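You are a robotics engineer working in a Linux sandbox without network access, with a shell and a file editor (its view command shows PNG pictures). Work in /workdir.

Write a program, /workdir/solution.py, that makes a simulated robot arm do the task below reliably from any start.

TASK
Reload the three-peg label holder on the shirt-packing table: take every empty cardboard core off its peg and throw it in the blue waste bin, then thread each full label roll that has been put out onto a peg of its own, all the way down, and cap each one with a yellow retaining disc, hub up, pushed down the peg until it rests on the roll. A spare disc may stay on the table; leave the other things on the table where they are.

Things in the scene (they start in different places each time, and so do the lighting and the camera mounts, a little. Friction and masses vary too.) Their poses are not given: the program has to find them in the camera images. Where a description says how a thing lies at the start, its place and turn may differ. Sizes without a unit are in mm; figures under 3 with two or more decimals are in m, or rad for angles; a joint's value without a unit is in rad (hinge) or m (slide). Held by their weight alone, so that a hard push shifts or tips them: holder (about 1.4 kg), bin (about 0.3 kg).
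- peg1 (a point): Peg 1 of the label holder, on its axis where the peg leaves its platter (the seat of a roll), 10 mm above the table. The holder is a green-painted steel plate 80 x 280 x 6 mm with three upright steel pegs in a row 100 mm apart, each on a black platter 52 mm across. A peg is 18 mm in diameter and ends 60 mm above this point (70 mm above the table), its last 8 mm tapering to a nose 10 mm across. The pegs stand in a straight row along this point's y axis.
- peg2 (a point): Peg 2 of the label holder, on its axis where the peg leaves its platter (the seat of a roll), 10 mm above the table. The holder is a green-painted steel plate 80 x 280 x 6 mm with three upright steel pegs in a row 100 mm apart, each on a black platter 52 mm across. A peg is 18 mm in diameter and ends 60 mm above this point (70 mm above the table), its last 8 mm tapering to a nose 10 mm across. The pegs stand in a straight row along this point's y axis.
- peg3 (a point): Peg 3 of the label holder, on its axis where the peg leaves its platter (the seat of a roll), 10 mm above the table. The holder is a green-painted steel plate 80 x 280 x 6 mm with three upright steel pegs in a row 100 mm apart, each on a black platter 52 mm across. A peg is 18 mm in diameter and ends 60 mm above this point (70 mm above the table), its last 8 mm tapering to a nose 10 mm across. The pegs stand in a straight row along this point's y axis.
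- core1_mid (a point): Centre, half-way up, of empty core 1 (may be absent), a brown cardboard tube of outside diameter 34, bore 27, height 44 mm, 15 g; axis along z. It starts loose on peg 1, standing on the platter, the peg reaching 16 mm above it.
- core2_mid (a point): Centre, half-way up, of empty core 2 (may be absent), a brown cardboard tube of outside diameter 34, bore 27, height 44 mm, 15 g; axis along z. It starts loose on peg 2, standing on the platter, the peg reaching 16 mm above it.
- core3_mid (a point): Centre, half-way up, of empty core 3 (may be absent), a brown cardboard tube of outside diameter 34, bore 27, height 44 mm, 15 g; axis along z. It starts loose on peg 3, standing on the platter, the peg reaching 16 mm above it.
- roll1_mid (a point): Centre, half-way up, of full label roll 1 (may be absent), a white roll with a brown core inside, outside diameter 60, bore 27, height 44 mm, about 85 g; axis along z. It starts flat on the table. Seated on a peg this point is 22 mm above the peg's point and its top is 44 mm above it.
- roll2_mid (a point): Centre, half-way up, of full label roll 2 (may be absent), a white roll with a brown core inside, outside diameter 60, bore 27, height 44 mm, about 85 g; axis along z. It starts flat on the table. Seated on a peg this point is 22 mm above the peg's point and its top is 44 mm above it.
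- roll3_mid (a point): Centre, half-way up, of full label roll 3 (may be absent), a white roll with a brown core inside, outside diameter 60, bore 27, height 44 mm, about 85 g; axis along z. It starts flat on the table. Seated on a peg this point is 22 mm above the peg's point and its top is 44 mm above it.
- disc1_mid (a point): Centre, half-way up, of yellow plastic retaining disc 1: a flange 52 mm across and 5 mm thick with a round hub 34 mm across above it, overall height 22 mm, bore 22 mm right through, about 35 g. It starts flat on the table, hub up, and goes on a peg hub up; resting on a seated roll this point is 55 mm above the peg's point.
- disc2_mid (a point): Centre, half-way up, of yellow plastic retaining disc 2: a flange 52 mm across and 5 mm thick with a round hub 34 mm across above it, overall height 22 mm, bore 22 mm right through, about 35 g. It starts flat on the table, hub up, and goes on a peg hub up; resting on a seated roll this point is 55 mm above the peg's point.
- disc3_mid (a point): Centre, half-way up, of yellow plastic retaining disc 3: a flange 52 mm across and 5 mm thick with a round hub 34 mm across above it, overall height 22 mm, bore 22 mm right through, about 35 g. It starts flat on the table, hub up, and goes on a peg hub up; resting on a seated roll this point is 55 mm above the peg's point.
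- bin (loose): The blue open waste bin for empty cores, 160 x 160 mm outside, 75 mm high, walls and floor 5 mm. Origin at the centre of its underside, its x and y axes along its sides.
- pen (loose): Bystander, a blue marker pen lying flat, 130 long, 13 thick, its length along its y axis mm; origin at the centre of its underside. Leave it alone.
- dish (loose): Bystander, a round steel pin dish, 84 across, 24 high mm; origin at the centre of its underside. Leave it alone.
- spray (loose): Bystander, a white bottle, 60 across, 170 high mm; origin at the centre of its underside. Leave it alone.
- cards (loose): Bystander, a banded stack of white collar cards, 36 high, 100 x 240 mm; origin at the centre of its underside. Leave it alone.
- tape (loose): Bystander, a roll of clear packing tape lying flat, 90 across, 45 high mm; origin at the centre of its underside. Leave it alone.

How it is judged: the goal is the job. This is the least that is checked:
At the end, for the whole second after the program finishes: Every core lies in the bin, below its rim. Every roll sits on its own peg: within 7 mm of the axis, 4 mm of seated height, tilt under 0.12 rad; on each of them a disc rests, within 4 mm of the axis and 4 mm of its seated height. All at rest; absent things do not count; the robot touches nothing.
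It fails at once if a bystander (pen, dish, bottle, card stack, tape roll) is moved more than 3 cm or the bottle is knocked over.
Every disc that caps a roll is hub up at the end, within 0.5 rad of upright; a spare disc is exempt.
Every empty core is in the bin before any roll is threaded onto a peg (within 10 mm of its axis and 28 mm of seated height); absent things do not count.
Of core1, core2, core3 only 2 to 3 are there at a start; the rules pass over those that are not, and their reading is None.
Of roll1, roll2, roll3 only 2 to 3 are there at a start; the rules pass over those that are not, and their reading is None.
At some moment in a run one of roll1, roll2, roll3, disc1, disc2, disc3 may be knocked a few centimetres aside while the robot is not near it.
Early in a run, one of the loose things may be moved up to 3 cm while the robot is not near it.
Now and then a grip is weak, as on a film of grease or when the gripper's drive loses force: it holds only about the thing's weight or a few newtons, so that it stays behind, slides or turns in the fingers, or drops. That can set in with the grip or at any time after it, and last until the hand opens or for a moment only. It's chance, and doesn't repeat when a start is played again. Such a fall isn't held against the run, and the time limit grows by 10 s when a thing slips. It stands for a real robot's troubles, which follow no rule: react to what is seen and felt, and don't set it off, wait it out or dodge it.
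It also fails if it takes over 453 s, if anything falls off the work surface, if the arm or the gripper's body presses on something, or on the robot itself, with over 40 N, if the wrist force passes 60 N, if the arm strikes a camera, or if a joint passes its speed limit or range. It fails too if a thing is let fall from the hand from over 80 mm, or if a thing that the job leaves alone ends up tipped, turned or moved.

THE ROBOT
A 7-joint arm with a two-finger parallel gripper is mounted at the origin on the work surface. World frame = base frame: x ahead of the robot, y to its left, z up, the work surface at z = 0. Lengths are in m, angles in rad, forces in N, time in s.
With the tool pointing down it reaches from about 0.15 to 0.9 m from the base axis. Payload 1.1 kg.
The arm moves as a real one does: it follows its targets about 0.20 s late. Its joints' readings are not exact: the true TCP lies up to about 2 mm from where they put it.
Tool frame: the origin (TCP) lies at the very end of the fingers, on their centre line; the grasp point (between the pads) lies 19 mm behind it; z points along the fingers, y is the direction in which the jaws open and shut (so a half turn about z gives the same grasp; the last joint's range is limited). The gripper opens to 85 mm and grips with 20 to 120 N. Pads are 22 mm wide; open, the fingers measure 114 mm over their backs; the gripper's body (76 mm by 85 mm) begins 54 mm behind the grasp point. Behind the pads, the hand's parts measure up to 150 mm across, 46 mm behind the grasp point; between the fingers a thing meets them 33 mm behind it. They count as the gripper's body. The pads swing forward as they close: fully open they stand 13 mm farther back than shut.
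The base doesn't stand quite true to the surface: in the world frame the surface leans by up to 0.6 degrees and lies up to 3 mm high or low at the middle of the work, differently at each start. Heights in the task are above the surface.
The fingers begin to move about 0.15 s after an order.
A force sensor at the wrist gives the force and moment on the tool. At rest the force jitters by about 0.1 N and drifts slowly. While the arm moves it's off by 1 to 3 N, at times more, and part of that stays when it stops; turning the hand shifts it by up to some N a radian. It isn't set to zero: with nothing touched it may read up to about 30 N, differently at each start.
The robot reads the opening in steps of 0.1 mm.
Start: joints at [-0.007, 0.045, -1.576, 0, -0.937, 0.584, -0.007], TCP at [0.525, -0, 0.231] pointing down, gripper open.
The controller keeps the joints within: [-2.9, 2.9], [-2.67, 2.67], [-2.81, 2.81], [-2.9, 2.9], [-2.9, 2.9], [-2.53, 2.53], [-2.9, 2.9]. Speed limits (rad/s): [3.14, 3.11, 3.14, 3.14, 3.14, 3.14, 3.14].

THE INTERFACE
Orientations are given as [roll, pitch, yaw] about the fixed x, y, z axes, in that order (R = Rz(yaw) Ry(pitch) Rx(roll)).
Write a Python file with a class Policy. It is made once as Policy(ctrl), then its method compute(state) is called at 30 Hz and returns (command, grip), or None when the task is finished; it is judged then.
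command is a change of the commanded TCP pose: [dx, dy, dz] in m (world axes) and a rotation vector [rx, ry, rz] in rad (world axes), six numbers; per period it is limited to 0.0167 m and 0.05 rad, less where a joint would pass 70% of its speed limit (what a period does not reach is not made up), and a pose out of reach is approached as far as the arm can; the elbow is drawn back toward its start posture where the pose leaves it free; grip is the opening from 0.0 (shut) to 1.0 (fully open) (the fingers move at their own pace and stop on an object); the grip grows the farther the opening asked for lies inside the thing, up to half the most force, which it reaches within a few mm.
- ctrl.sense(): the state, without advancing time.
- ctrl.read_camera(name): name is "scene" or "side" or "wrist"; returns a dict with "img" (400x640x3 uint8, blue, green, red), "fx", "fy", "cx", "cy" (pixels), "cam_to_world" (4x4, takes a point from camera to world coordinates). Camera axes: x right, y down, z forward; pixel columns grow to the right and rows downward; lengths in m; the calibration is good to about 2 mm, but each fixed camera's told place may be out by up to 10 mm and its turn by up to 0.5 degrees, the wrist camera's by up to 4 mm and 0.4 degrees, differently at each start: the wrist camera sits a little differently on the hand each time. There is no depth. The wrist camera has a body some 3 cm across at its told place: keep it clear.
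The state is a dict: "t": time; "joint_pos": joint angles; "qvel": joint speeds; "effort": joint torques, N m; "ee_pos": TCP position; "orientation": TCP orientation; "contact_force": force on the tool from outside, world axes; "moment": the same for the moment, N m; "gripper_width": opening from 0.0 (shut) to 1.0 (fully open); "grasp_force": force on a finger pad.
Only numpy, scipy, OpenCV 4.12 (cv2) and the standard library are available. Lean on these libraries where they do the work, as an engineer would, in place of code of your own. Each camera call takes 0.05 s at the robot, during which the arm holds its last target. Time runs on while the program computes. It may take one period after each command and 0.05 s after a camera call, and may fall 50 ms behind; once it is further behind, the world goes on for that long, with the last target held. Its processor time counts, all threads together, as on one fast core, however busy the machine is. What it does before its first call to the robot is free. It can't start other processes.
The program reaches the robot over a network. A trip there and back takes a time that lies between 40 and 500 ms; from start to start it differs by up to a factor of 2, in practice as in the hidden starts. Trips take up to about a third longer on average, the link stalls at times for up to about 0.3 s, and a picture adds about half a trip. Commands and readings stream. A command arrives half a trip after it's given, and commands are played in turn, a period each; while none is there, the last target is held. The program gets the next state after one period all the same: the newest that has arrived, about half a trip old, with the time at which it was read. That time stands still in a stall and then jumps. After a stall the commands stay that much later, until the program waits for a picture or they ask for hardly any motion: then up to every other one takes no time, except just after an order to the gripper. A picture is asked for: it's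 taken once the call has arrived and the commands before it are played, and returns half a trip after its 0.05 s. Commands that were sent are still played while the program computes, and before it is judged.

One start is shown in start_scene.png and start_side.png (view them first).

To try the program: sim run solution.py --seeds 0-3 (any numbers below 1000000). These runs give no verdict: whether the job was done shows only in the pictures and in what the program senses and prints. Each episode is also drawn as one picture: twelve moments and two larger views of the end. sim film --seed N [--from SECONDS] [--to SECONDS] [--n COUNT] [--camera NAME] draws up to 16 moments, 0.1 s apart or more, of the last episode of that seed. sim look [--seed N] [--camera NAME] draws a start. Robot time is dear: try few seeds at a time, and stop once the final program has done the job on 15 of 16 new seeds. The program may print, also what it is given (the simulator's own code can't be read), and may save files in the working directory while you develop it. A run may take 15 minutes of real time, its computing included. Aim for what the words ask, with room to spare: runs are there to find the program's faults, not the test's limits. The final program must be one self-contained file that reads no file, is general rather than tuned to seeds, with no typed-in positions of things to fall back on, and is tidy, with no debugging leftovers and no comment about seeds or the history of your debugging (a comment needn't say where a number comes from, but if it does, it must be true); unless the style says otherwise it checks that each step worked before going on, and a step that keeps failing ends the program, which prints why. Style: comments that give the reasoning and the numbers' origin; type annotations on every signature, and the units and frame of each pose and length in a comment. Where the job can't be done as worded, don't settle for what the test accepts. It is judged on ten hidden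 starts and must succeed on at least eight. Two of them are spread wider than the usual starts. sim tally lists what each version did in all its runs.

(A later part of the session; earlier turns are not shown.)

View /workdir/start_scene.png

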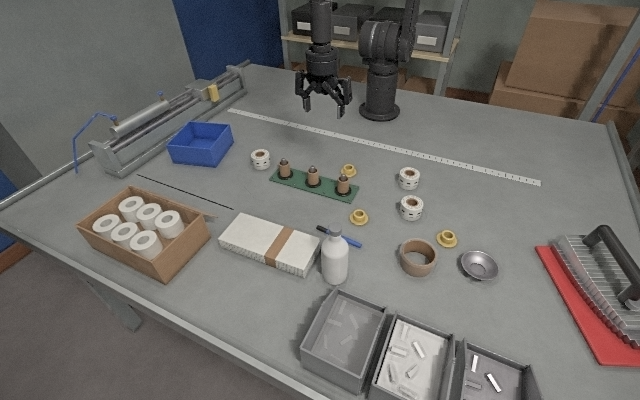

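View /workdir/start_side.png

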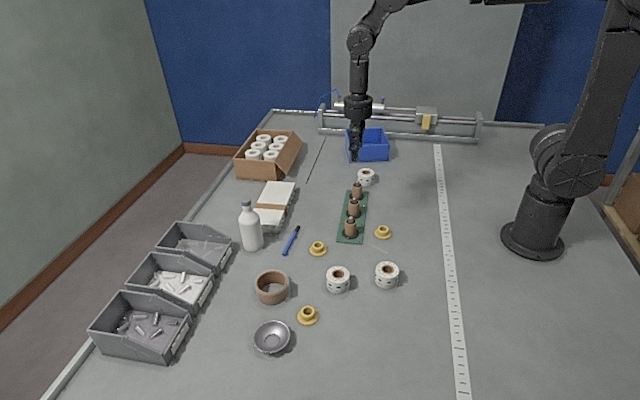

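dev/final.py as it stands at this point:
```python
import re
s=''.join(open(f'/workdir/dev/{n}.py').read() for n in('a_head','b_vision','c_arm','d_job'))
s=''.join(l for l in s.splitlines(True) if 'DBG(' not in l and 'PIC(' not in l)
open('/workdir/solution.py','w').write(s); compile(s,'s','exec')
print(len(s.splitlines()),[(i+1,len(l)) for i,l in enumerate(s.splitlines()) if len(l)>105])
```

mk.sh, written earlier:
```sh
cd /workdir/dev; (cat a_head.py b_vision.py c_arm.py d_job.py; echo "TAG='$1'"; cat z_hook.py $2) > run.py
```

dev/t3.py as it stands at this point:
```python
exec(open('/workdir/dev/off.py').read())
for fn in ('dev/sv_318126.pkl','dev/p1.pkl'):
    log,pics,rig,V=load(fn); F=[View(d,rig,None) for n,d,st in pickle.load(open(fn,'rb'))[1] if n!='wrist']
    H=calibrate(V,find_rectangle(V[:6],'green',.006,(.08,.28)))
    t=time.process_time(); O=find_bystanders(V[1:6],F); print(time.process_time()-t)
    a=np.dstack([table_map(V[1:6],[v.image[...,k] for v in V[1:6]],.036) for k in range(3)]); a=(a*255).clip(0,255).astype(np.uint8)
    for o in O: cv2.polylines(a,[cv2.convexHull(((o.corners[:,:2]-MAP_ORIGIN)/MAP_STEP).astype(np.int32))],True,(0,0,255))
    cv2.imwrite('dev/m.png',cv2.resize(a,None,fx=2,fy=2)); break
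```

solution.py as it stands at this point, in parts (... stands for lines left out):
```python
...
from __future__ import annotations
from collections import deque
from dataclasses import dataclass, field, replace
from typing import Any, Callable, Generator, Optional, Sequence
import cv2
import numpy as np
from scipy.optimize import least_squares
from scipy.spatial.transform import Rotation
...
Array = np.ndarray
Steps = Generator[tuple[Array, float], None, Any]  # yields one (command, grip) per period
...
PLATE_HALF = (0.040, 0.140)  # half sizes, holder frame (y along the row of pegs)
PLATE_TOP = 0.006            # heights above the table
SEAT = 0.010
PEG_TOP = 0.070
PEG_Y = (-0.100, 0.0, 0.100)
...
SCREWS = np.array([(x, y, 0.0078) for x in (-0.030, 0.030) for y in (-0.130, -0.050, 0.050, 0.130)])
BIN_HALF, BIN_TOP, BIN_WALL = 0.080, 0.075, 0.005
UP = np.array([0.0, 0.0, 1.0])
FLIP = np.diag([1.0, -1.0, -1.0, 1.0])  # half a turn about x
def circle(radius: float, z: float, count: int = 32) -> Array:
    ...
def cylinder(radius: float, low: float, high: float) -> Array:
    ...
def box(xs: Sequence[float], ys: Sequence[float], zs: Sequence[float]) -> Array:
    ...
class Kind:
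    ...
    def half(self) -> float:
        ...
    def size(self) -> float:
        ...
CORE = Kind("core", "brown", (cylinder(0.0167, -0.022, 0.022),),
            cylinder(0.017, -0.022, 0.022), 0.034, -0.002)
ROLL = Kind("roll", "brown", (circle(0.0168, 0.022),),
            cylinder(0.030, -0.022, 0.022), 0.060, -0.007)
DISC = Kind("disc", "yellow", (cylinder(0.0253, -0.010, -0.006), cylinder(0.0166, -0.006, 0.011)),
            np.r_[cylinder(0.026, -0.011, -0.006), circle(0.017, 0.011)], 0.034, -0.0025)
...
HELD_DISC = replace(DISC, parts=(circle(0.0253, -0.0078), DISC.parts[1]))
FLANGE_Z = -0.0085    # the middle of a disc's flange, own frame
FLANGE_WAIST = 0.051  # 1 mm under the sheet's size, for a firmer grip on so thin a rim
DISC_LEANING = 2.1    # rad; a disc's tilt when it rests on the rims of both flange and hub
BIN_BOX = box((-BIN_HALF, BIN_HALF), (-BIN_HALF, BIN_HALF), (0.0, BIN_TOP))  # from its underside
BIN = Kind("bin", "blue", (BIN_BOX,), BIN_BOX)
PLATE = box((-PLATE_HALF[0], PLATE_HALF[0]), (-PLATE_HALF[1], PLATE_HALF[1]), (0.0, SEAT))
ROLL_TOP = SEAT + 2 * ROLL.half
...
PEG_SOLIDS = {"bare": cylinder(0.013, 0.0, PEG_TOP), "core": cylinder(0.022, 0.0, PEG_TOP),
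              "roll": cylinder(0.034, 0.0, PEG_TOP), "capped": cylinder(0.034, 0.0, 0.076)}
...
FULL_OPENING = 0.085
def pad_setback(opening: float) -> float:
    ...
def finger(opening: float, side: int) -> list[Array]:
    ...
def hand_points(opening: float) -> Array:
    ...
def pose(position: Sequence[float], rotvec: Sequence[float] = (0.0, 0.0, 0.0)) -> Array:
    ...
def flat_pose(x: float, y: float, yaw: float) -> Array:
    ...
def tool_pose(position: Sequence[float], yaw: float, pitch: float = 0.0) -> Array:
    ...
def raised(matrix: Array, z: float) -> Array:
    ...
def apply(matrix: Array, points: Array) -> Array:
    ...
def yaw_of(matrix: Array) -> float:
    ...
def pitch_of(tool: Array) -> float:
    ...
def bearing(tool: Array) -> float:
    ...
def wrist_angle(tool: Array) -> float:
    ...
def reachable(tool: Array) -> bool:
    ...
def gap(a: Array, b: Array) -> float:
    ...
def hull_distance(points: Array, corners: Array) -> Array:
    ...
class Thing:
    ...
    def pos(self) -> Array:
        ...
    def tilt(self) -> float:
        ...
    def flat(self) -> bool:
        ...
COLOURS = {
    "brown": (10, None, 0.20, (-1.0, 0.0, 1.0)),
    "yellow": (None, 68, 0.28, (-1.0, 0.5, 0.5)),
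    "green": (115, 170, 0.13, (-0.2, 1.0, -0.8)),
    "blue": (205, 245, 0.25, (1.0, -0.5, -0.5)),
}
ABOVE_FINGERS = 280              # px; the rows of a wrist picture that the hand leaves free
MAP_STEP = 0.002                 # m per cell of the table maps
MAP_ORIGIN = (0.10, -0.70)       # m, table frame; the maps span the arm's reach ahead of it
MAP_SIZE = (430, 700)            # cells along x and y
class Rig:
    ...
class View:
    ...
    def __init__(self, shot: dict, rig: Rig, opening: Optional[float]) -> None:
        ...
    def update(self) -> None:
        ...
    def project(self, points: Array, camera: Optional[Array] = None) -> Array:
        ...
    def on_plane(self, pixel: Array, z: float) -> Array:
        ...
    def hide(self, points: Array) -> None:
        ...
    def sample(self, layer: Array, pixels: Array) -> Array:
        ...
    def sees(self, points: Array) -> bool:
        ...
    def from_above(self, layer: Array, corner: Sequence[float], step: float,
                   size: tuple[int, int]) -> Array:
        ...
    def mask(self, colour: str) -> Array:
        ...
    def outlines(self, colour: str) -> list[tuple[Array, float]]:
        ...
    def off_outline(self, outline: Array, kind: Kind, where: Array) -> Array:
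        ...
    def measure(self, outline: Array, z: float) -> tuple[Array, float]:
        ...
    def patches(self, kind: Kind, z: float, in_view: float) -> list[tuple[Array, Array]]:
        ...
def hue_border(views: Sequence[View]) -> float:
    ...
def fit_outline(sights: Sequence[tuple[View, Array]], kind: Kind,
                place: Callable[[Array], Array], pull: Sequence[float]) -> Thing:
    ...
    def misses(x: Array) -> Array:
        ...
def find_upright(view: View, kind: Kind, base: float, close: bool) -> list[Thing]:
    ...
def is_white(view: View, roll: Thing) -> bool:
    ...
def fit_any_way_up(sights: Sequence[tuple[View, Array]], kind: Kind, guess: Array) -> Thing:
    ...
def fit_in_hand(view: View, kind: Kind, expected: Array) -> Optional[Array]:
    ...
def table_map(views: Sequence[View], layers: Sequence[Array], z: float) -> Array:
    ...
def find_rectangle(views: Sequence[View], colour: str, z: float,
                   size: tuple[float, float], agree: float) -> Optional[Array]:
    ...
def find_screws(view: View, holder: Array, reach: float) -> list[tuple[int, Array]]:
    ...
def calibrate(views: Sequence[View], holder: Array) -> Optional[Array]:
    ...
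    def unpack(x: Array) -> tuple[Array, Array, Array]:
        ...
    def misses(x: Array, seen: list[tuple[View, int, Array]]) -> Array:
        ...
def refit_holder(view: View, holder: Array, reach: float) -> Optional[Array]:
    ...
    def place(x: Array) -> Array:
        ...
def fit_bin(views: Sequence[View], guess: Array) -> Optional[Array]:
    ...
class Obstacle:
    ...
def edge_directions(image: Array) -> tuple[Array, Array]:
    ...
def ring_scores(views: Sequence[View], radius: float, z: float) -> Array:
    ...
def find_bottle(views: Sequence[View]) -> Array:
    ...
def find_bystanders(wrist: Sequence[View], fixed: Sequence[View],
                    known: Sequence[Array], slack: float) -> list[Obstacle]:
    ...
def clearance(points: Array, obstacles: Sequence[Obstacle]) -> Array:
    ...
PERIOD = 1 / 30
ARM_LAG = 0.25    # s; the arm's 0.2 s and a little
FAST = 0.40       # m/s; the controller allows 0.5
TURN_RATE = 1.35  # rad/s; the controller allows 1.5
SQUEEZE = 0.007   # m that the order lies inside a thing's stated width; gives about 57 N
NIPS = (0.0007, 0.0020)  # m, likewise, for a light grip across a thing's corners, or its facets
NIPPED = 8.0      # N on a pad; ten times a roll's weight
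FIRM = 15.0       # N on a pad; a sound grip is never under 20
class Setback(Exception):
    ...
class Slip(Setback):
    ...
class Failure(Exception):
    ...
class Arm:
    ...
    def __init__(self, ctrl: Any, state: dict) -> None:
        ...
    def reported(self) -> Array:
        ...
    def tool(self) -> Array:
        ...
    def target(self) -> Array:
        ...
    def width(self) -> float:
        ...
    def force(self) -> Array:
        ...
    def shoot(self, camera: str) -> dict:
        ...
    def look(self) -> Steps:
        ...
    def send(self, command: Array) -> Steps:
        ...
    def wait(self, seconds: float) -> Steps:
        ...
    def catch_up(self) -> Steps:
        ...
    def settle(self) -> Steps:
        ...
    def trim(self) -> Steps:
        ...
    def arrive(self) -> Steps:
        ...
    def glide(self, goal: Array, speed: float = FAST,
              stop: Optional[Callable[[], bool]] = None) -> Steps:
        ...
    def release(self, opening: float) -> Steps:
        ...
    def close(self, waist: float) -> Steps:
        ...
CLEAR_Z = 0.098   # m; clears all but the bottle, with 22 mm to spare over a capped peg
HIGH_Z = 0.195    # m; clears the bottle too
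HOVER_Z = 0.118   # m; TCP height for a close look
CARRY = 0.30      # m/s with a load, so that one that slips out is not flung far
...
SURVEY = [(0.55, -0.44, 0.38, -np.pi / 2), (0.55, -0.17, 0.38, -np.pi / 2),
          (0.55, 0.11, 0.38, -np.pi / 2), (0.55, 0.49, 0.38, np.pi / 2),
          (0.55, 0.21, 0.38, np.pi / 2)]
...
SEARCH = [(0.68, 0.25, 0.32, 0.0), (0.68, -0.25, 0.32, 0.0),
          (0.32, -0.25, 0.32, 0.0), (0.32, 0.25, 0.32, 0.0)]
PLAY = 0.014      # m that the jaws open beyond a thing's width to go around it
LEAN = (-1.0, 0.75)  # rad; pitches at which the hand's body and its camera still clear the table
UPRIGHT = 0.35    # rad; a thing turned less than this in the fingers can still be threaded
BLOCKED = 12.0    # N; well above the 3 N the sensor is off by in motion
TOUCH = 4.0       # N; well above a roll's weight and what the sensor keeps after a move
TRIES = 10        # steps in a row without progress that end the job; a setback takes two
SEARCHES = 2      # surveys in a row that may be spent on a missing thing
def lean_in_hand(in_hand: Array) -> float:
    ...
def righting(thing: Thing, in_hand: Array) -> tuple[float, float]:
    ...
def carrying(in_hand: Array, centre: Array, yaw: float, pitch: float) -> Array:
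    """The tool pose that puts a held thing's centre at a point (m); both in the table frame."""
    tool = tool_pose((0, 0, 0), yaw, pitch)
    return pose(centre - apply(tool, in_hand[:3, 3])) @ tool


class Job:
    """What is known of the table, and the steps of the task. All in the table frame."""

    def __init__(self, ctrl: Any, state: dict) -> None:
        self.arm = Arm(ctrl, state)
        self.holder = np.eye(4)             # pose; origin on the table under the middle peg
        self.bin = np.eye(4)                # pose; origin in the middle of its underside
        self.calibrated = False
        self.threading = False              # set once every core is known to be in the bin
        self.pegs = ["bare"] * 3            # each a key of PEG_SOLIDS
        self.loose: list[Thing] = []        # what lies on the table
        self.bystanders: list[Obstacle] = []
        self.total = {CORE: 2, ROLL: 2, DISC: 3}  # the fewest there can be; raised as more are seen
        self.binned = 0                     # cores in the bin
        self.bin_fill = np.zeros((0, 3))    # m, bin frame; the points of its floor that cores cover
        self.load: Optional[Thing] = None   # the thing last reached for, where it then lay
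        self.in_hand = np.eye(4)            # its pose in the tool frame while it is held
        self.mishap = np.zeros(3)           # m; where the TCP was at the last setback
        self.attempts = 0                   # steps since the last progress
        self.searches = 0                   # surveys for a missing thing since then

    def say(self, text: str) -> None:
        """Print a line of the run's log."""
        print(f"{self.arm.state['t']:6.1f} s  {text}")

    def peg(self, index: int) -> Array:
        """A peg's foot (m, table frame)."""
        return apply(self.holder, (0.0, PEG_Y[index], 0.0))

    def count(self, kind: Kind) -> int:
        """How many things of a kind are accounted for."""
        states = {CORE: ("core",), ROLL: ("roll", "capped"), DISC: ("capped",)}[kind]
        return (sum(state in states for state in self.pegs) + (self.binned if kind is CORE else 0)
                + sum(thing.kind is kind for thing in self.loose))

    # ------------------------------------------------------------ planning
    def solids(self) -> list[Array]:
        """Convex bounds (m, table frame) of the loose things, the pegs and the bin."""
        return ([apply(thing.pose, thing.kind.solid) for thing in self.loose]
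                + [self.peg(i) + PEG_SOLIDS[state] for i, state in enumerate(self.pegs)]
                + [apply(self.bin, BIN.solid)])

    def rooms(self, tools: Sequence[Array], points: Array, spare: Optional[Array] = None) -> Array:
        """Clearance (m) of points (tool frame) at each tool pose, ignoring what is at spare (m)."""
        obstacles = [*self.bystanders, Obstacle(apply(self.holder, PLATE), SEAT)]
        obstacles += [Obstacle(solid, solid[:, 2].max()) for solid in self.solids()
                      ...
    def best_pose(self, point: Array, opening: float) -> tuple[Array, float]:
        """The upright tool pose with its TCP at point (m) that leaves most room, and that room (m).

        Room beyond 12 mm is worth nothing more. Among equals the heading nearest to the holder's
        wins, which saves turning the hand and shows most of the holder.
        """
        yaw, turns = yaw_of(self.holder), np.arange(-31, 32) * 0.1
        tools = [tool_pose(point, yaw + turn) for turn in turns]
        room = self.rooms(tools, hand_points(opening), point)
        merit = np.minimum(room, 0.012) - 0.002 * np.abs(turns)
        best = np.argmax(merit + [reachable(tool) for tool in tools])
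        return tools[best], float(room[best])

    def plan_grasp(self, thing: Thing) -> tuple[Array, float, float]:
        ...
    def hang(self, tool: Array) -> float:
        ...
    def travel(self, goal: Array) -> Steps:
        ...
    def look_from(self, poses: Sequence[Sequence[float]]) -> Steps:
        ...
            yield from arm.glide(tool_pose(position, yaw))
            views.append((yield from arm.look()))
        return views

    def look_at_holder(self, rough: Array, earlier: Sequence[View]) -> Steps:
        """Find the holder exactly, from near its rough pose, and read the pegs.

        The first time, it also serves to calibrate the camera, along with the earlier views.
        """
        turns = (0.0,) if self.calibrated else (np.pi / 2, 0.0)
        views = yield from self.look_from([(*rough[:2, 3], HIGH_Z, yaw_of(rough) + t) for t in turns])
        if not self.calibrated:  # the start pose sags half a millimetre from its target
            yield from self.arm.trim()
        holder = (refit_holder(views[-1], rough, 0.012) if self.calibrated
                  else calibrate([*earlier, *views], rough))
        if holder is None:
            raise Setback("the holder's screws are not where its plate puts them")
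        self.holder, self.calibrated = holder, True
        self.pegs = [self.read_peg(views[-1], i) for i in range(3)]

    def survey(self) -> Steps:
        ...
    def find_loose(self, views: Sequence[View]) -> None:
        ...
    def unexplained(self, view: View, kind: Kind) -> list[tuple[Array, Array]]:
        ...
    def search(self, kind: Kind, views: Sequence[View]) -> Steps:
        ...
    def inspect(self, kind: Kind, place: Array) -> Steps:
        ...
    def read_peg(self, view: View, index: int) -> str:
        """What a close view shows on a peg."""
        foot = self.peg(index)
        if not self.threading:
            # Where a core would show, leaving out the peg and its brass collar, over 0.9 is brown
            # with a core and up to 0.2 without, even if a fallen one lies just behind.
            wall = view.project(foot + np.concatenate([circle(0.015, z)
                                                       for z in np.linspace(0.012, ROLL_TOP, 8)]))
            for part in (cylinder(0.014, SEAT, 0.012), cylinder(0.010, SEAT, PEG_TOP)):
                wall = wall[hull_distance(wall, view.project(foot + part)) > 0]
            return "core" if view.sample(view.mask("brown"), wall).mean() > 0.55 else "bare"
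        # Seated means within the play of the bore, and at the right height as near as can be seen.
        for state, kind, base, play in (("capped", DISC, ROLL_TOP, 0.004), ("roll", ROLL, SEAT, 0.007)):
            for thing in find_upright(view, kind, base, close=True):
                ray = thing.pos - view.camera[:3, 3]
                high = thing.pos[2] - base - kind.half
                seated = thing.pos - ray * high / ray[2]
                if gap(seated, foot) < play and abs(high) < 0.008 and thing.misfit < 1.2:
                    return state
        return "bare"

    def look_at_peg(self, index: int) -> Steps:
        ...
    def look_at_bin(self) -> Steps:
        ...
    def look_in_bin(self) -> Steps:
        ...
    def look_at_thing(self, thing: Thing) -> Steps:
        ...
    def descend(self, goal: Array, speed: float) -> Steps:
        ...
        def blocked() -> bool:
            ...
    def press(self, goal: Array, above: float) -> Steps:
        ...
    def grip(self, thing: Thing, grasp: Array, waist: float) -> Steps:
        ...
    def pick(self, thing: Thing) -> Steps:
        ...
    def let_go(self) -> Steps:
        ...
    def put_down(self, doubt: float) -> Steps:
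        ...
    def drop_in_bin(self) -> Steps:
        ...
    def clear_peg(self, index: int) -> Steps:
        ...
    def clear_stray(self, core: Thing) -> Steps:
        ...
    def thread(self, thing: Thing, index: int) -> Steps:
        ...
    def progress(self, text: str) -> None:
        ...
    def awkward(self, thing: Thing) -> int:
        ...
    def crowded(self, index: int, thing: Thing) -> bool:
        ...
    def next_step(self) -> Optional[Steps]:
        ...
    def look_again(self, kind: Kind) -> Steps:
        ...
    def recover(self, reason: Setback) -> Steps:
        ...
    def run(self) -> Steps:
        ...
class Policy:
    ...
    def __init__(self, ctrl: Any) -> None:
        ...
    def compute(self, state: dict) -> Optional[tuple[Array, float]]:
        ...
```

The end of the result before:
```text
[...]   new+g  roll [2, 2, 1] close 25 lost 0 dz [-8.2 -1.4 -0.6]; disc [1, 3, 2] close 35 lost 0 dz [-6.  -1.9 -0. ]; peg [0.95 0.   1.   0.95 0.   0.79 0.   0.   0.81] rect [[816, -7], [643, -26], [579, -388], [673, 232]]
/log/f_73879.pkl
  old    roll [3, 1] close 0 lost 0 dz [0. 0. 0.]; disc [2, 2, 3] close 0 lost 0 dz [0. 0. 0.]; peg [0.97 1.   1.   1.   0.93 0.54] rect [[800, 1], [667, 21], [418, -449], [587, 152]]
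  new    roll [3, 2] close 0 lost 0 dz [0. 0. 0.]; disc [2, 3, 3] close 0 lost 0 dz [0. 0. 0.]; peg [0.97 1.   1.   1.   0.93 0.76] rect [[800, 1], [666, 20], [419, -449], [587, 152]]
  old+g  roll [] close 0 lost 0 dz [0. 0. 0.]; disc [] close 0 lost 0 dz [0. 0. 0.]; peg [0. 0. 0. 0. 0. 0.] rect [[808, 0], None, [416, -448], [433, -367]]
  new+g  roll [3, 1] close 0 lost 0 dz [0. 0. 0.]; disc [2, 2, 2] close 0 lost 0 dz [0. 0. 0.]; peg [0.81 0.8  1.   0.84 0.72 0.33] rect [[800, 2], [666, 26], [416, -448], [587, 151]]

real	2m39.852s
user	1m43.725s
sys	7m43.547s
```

```bash
cd /workdir && cat > dev/t24.py <<'EOF'
exec(open('/workdir/dev/off.py').read())
def DBG(*a): pass
NEW=dict(COLOURS); OLD={k:(a,b,(c[1],c[1]),d) for k,(a,b,c,d) in NEW.items()}
out=[]
for fn in('a_25805','b_01470','b_94981','e_80450'):
    fn=f'/workdir/dev/log/{fn}.pkl'
    log,rig,V,H,B=load2(fn); pics=pickle.load(open(fn,'rb'))[1]
    rig.hue_border=hue_border([v for v in V if v.on_wrist][1:6])
    for v,p in zip(V,pics):
        if v.on_wrist and v.tool[2,3]<.21 and v.t>60:
            for kind in(ROLL,DISC):
                COLOURS.update(OLD); a=[t for t in find_upright(v,kind,0.,True) if t.misfit<.6 and gap(t.pos,B[:3,3])>.11]; m0=v.mask(kind.colour)
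                COLOURS.update(NEW); b=find_upright(v,kind,0.,True); m1=v.mask(kind.colour)
                for o in a:
                    if not any(np.linalg.norm(t.pos-o.pos)<.012 and t.misfit<1 for t in b):
                        print(fn,round(v.t),kind.name,o.pos,o.misfit,[(t.pos,t.misfit) for t in b if gap(t.pos,o.pos)<.03])
                        im=p[1]['img'].copy(); im[m1>m0]=(255,0,255); cv2.circle(im,v.project(o.pos).astype(int),4,(0,0,255),-1); out.append(im)
out+=[out[0]*0]*(-len(out)%2)
cv2.imwrite('dev/m.png',np.vstack([np.hstack(out[i:i+2]) for i in range(0,len(out),2)]))
EOF
OMP_NUM_THREADS=1 OPENBLAS_NUM_THREADS=1 python3 dev/t24.py
```

View /workdir/dev/m.png

```text
/workdir/dev/log/a_25805.pkl 124 disc [ 0.3895 -0.1778  0.0127] 0.36597678906900605 []
/workdir/dev/log/b_01470.pkl 149 disc [0.5672 0.0318 0.109 ] 0.3877825695875731 []
/workdir/dev/log/b_94981.pkl 175 disc [0.682  0.132  0.1095] 0.3763390827385304 []
/workdir/dev/log/b_94981.pkl 215 disc [ 0.6895 -0.0674  0.1093] 0.4451917770774347 []
/workdir/dev/log/e_80450.pkl 220 roll [0.6839 0.2804 0.1459] 0.42288726470449794 []
```

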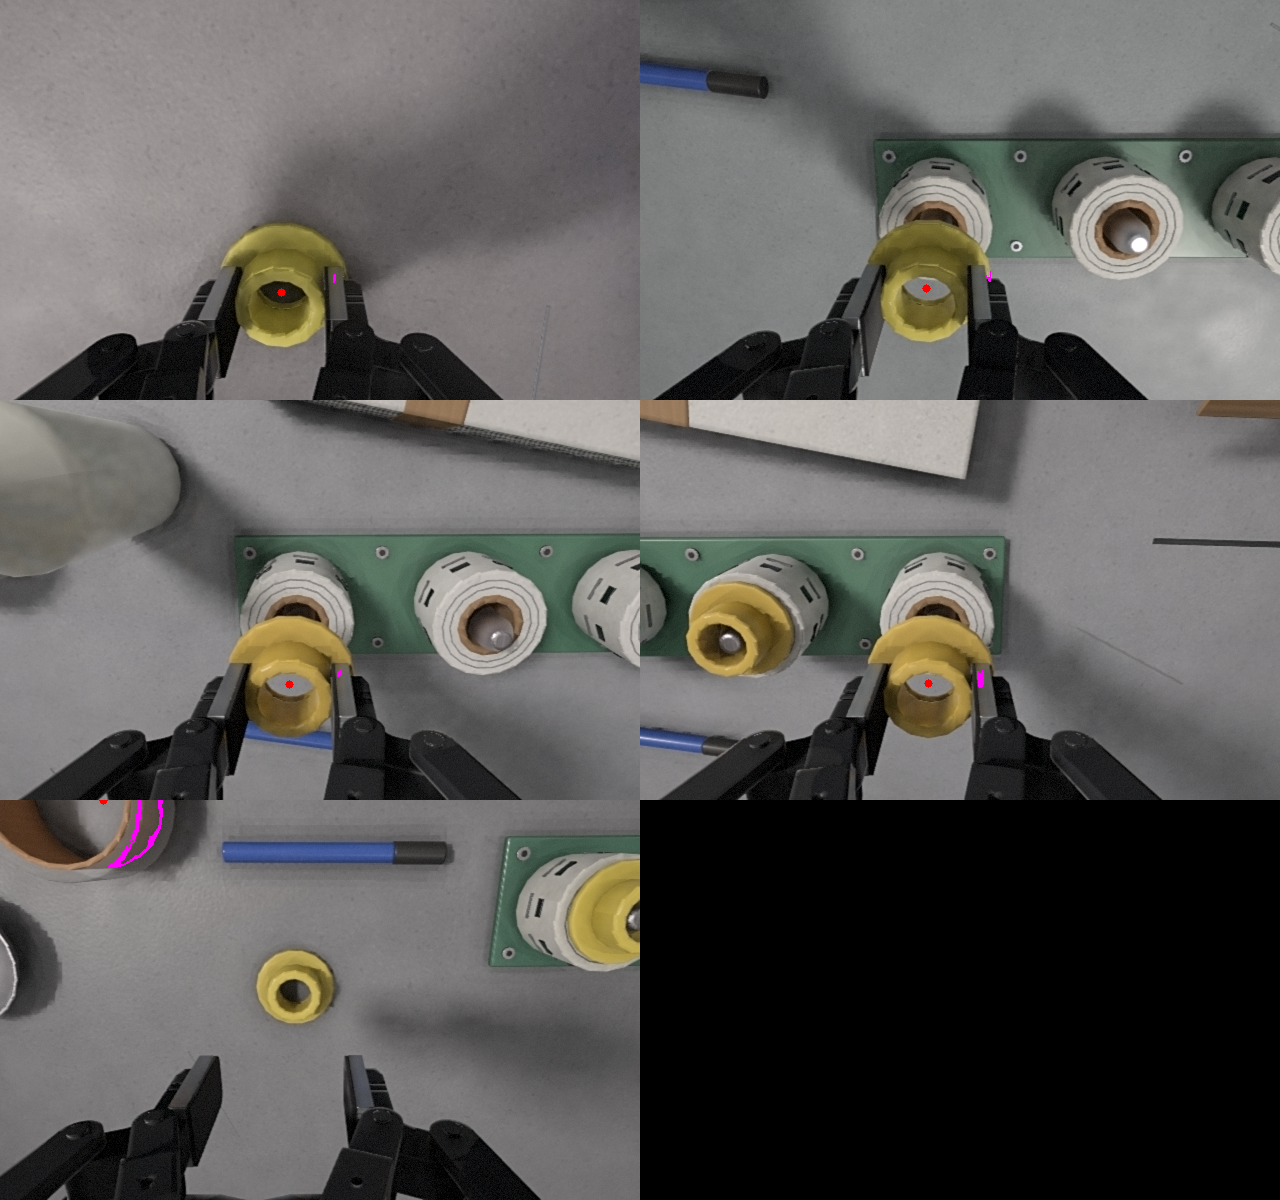

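```bash
cd /workdir && python3 - <<'EOF'
def sub(f, pairs):
    p=f'dev/{f}.py'; s=open(p).read()
    for a,b in pairs:
        assert s.count(a)==1,(f,a,s.count(a))
        s=s.replace(a,b)
    open(p,'w').write(s)
sub('d_job',[
('''        The first time, it also serves to calibrate the camera, along with the earlier views.
        """
        turns = (0.0,) if self.calibrated else (np.pi / 2, 0.0)
        views = yield from self.look_from([(*rough[:2, 3], HIGH_Z, yaw_of(rough) + t) for t in turns])
''','''        While there may be cores it looks from two headings, lest glare hide one. The first time,
        these views and the earlier ones also serve to calibrate the camera.
        """
        turns = (self.veer(),) if self.threading else (np.pi / 2, self.veer())
        views = yield from self.look_from([(*rough[:2, 3], HIGH_Z, yaw_of(rough) + t) for t in turns])
'''),
('''        self.pegs = [self.read_peg(views[-1], i) for i in range(3)]
''','''        readings = [[self.read_peg(view, i) for view in views] for i in range(3)]
        self.pegs = ["core" if "core" in states else states[-1] for states in readings]
'''),
('''            # Where a core would show, leaving out the peg and its brass collar, over 0.9 is brown
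            # with a core and up to 0.2 without, even if a fallen one lies just behind.
''','''            # Where a core would show, leaving out the peg and its brass collar, pictures had over
            # 0.7 brown with a core and under 0.25 without, even with a fallen one just behind.
'''),
('wall).mean() > 0.55 else','wall).mean() > 0.45 else'),
('''    # ------------------------------------------------------------ planning
''','''    # ------------------------------------------------------------ planning
    def veer(self) -> float:
        """A turn (rad) of the hand that changes the view, and the glare, once a step fails twice."""
        return 0.0 if self.attempts < 4 else 0.6 * (-1) ** (self.attempts // 2)

'''),
("yaw, turns = yaw_of(self.holder), np.arange(-31, 32) * 0.1","yaw, turns = yaw_of(self.holder) + self.veer(), np.arange(-31, 32) * 0.1"),
])
EOF
python3 dev/final.py
cat > dev/h_veer.py <<'EOF'

Job.veer=lambda s: 0.6*(-1)**(s.binned+sum(p!='bare' for p in s.pegs)+sum(p=='capped' for p in s.pegs))
EOF
sh dev/mk.sh g h_veer.py && time sim run dev/run.py --seeds 106 2>&1 | grep -v "# \(grip\|trim\|bin\|refit [0-9]\)"
```

```text
1568 []
seed 106: ran (170.05 s, 2.3 s of it while the program computed)
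  peaks (forces smoothed over 0.04 s; joint_speed as a share of its limit): {'wrist_N': 13.72, 'joint_speed': 0.52}
  printed:
             # hue 41.0
             # calib 37 37 [-1.93 -0.4   0.74 -2.14  3.6   3.69  0.26  5.53 -7.67  0.35  0.06  4.31] 0.13
             # peg 0 brown 0.98
             # peg 0 brown 0.97
             # peg 1 brown 1.0
             # peg 1 brown 0.94
             # peg 2 brown 1.0
             # peg 2 brown 0.98
             # bottle [0.77  0.165 0.   ] 35.11557 19.699156 [0.55  0.145 0.   ]
      20.6 s  pegs: core, core, core; on the table: roll, roll, disc, disc, disc
             # [('roll', [393.0, 187.0, 22.0], 0.13), ('roll', [554.0, 391.0, 22.0], 0.14), ('disc', [540.0, -152.0, 11.0], 0.15), ('disc', [518.0, 262.0, 11.0], 0.15), ('disc', [428.0, -40.0, 11.0], 0.29)]
             # peg 0 brown 0.9
      36.6 s  1 of 3 cores in the bin
             # peg 1 brown 0.88
      52.3 s  2 of 3 cores in the bin
             # yaw -2.42 room 5.0
             # peg 2 brown 0.9
             # yaw -2.42 room 5.6
      60.6 s  setback: it slipped out of the fingers
             # yaw -2.42 room 5.6
             # peg 2 brown 0.88
             # yaw -2.42 room 5.6
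      75.9 s  3 of 3 cores in the bin
             # peg 0 brown 0.0
             # peg 0 brown 0.01
             # peg 1 brown 0.0
             # peg 1 brown 0.02
             # peg 2 brown 0.0
             # peg 2 brown 0.01
             # bottle [0.77  0.165 0.   ] 36.196014 21.367382 [0.55  0.155 0.   ]
      96.5 s  pegs: bare, bare, bare; on the table: roll, roll, disc, disc, disc
             # [('roll', [554.0, 392.0, 22.0], 0.13), ('roll', [458.0, 213.0, 22.0], 0.14), ('disc', [540.0, -152.0, 11.0], 0.15), ('disc', [518.0, 262.0, 11.0], 0.2), ('disc', [428.0, -40.0, 11.0], 0.28)]
             # pick roll 0.8 0.2 dz -1.3
             # held roll 1 [ 1.3 -0.1  1.1] tilt -0.0 0.42
             # peg 2 roll [-0.5  0.7 32. ] high -1.2 0.19
     116.3 s  roll on peg 3
             # pick roll 1.9 0.18 dz 0.1
             # held roll 1 [ 0.2 -0.1  0.1] tilt -0.0 0.31
             # press -1.0 [-3.1 -0.2 11.2]
             # peg 1 roll [-0.1 -0.  32. ] high -0.0 0.18
     134.3 s  roll on peg 2
             # pick disc 0.2 0.25 dz -0.8
             # held disc 1 [ 1.2  0.1 -0.1] tilt -0.0 0.35
             # press -1.0 [-0.9 -0.2  5.3]
             # peg 2 disc [-0.2  0.8 65. ] high -1.4 0.25
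     150.2 s  disc on peg 3
             # pick disc 0.4 0.28 dz -0.3
             # held disc 1 [ 0.4 -0.1  0.5] tilt -0.0 1.51
             # held disc 1 [ 1.  -0.1 -0.4] tilt 0.121 1.4
             # press 0.5 [-1.3  1.1  5.6]
             # peg 1 disc [-0.2 -0.6 65. ] high -0.5 0.2
     165.4 s  disc on peg 2
             # peg 1 disc [-0.3 -1.1 65. ] high -1.9 0.19
             # peg 2 disc [-0.4  0.6 65. ] high -1.6 0.34
     168.4 s  done; pegs: bare, capped, capped; 3 cores in the bin
    /workdir/dev/log/g_73879.pkl wall 379 in pictures 46 42 trip 0.37176923076922846
seed 106 drawn, picture: /workdir/pics/film_27_106.png
1 run

real	6m26.872s
user	0m0.036s
sys	0m0.017s
```

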